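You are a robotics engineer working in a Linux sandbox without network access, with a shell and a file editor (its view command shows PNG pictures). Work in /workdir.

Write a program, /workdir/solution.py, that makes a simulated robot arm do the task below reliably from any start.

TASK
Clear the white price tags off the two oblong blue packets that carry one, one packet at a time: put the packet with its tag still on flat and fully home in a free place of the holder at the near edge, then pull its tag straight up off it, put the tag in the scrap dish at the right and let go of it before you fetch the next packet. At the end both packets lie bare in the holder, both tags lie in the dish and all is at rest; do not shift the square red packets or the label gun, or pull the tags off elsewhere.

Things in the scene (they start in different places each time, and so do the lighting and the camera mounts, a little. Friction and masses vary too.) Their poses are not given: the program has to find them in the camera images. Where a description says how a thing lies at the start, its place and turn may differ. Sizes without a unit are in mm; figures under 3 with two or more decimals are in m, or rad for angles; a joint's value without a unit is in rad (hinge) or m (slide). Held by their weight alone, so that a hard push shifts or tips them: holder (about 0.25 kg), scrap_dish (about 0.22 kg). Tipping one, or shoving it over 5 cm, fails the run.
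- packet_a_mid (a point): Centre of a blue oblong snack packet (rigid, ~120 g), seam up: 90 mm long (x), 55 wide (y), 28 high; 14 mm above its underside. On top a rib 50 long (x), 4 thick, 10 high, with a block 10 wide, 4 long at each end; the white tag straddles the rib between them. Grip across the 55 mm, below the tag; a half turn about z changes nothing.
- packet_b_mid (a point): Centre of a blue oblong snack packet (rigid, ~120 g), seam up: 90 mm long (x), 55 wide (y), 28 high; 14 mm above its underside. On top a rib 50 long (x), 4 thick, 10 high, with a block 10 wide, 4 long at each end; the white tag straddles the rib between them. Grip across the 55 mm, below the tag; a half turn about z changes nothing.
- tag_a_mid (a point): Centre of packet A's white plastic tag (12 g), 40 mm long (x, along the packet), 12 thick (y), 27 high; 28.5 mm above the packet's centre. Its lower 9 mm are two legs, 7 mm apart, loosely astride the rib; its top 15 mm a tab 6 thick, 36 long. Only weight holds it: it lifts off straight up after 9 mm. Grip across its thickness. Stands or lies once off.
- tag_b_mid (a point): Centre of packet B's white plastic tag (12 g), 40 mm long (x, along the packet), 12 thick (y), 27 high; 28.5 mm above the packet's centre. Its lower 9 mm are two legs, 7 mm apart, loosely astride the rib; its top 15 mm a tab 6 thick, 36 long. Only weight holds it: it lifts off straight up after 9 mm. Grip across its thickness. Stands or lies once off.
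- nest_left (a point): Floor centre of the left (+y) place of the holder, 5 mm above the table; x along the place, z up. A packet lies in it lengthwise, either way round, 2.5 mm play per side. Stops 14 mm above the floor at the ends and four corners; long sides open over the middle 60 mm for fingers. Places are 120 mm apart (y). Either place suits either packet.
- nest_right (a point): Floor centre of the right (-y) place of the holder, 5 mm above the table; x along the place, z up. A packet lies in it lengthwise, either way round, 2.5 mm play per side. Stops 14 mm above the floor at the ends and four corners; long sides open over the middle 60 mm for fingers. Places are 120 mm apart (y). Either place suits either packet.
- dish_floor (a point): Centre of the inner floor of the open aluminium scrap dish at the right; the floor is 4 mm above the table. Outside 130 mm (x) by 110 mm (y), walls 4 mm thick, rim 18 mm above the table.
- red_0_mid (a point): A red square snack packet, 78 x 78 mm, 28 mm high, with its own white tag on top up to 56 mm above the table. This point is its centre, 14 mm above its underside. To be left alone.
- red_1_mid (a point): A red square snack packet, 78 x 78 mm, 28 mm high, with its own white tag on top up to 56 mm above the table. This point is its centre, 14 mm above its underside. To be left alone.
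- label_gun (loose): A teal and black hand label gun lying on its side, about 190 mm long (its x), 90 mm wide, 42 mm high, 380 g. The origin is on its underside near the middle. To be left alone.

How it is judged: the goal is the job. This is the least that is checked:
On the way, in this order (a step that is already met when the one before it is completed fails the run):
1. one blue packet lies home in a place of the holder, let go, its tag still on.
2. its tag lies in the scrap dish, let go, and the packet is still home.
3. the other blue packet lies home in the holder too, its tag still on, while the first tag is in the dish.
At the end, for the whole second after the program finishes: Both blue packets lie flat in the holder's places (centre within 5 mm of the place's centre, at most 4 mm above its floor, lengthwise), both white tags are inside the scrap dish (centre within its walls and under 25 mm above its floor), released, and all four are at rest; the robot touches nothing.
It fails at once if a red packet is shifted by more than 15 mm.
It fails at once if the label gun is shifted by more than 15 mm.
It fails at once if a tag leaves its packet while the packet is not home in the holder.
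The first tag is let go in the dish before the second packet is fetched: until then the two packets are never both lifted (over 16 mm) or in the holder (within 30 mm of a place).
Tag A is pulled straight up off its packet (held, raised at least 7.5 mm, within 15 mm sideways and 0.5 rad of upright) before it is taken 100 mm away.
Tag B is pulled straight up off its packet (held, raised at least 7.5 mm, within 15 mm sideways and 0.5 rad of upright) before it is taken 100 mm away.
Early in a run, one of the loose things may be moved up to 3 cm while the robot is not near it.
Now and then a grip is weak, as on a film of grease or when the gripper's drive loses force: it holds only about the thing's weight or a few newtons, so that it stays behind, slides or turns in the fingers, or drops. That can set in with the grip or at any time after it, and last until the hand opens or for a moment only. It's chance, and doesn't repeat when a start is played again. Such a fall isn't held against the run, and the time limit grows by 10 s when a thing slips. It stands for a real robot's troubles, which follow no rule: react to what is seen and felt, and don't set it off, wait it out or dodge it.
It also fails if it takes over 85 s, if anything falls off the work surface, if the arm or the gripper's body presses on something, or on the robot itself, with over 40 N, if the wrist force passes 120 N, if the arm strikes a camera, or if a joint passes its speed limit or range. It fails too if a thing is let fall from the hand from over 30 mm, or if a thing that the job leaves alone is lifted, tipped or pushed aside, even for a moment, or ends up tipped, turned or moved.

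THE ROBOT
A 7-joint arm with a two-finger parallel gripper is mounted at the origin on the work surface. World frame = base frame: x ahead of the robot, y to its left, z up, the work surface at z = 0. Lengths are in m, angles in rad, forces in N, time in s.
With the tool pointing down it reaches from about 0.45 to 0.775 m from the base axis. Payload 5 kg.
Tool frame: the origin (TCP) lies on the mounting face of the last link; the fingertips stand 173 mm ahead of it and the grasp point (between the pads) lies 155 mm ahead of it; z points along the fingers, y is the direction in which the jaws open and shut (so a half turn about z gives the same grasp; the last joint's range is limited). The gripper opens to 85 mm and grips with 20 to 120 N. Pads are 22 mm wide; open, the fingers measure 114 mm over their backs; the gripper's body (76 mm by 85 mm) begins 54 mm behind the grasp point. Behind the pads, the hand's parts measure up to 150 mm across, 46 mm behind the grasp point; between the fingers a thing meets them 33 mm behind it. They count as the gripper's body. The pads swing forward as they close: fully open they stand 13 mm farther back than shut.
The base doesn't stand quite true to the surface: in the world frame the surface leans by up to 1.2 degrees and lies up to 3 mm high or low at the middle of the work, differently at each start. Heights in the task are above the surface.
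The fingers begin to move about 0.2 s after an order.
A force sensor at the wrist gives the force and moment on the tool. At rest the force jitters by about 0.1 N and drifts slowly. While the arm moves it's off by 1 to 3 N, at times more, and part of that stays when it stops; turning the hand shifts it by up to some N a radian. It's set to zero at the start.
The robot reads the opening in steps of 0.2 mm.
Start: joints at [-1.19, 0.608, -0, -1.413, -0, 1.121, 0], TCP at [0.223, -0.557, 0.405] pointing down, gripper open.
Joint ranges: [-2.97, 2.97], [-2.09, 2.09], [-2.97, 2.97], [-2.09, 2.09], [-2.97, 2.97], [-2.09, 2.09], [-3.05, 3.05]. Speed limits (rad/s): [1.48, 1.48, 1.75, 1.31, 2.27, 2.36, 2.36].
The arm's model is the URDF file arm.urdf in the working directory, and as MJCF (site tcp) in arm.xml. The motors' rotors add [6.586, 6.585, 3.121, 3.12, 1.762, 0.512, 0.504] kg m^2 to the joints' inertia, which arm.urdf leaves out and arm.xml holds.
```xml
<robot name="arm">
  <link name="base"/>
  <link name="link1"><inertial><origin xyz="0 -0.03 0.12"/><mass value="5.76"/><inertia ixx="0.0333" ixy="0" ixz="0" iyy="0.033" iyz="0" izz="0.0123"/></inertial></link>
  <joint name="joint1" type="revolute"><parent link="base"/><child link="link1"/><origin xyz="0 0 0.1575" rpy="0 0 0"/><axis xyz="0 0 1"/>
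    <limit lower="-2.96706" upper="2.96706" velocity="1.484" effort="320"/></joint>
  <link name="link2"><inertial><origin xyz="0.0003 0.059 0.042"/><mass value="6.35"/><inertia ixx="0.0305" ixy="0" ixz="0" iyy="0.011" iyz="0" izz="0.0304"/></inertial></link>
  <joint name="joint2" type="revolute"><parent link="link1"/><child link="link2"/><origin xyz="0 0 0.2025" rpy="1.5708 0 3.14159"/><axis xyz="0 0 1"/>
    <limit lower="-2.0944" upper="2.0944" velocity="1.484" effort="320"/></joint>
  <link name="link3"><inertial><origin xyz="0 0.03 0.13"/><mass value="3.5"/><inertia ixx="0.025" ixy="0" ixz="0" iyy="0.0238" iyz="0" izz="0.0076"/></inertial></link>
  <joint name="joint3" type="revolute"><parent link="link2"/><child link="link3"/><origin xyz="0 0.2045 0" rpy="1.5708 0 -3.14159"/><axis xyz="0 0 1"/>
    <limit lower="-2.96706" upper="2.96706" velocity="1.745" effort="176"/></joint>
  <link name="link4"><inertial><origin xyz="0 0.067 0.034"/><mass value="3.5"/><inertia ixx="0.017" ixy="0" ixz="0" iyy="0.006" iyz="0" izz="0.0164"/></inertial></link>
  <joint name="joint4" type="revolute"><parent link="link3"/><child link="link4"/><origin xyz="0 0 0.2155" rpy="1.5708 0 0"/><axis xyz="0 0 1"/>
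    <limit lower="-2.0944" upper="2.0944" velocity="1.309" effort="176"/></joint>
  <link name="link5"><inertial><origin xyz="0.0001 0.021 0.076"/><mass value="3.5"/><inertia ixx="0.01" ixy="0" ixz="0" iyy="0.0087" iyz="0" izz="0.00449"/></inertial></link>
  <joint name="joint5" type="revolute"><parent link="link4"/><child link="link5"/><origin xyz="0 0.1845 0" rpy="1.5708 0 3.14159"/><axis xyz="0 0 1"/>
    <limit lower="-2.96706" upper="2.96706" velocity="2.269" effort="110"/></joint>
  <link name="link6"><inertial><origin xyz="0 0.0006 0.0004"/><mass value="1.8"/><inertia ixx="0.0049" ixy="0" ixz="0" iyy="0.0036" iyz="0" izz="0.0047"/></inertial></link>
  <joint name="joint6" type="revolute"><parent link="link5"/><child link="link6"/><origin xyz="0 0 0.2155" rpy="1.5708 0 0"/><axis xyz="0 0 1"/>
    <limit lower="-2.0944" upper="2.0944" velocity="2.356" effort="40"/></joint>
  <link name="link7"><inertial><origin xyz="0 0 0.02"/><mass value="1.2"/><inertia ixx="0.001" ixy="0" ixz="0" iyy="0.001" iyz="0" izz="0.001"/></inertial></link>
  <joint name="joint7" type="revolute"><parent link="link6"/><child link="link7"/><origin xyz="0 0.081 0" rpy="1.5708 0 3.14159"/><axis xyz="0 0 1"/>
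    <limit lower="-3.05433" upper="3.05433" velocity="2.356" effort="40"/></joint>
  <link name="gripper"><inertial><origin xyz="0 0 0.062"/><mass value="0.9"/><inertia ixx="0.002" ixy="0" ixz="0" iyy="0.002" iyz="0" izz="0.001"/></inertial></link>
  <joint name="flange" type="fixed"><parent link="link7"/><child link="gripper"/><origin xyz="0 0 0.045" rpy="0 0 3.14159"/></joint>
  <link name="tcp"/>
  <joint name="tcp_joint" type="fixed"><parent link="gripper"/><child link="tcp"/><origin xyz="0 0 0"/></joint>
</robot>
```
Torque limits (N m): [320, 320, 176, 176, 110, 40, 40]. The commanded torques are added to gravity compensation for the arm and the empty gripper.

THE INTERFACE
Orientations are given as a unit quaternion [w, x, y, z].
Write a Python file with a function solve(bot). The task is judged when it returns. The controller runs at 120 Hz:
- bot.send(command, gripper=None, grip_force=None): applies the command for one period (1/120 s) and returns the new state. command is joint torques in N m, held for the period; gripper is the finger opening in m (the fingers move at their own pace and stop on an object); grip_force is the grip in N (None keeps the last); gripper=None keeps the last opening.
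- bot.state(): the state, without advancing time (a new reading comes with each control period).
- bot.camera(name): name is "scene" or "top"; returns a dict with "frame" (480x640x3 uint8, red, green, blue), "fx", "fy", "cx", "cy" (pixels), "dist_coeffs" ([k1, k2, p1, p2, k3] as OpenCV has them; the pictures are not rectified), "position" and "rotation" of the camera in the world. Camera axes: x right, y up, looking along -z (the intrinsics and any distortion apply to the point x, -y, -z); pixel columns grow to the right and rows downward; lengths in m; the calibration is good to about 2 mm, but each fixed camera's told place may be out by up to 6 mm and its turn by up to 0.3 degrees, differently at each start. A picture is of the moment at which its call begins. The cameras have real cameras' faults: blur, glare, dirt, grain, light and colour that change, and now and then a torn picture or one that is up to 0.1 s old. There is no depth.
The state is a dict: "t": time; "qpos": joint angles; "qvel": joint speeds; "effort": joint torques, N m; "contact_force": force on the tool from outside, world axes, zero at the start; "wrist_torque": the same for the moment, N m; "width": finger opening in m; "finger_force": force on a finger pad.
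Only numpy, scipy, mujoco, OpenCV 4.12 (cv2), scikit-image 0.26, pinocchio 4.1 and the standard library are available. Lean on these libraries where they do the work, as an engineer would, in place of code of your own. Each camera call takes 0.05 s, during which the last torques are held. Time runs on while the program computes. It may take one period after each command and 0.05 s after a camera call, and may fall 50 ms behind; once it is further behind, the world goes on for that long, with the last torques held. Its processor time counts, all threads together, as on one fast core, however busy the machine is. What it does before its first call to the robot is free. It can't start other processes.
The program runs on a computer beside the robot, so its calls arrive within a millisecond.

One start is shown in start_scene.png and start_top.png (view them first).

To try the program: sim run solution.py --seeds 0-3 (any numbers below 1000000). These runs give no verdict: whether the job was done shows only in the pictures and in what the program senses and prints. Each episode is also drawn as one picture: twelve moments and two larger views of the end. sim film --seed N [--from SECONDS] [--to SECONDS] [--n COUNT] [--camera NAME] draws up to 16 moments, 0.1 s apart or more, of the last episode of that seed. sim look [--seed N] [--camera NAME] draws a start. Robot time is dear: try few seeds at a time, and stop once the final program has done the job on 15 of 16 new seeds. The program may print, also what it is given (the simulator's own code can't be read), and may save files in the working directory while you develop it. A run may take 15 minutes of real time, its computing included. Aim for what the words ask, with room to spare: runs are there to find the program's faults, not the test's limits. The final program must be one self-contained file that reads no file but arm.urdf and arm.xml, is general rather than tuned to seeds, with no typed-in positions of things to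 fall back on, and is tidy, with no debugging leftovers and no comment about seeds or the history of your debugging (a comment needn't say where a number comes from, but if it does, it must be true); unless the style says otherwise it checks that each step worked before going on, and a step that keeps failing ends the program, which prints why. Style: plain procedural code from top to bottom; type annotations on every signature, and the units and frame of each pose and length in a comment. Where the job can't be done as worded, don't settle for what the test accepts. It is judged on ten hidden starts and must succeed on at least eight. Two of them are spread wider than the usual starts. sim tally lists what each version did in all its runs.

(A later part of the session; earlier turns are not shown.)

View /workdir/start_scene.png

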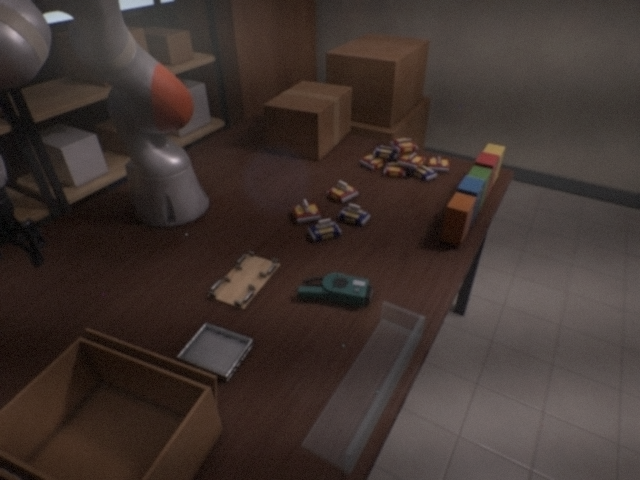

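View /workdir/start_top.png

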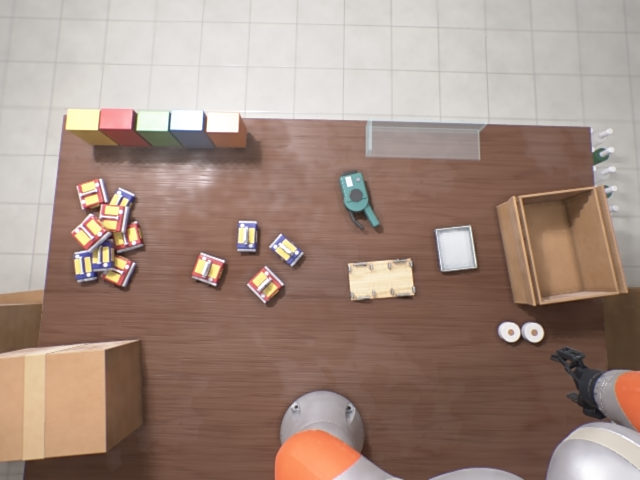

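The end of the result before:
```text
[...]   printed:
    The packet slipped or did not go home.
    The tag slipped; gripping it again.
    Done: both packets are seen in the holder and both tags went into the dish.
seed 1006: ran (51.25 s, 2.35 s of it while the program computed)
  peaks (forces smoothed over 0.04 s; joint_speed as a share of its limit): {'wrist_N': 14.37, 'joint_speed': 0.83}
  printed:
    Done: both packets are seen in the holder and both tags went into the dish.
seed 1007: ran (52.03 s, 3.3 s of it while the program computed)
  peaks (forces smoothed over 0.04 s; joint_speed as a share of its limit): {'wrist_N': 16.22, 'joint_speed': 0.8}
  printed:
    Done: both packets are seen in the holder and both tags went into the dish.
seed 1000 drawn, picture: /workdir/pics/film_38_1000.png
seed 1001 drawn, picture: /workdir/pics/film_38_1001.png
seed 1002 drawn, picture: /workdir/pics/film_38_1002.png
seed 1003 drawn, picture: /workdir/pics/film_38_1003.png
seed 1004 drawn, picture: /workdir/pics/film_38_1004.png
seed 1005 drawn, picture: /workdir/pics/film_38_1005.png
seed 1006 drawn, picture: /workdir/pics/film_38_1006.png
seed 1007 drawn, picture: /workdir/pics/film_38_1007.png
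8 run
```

```bash
cd /workdir; sim look --seed 1001 --camera top; sim look --seed 1001 --camera scene; python3 - <<'E'
import cv2,numpy as np,solution as s
a=cv2.imread('pics/look_111.png');b=cv2.imread('pics/look_112.png');m=s.mend_highlights(a)
cv2.imwrite('/tmp/b.png',np.vstack([np.hstack([a,b]),np.hstack([cv2.resize(i[180:330,380:580],(640,480),interpolation=cv2.INTER_NEAREST) for i in(a,m)])]))
E
```

View /tmp/b.png

View /workdir/pics/film_38_1002.png

View /workdir/pics/film_38_1005.png

```text
picture: /workdir/pics/look_111.png
picture: /workdir/pics/look_112.png
```

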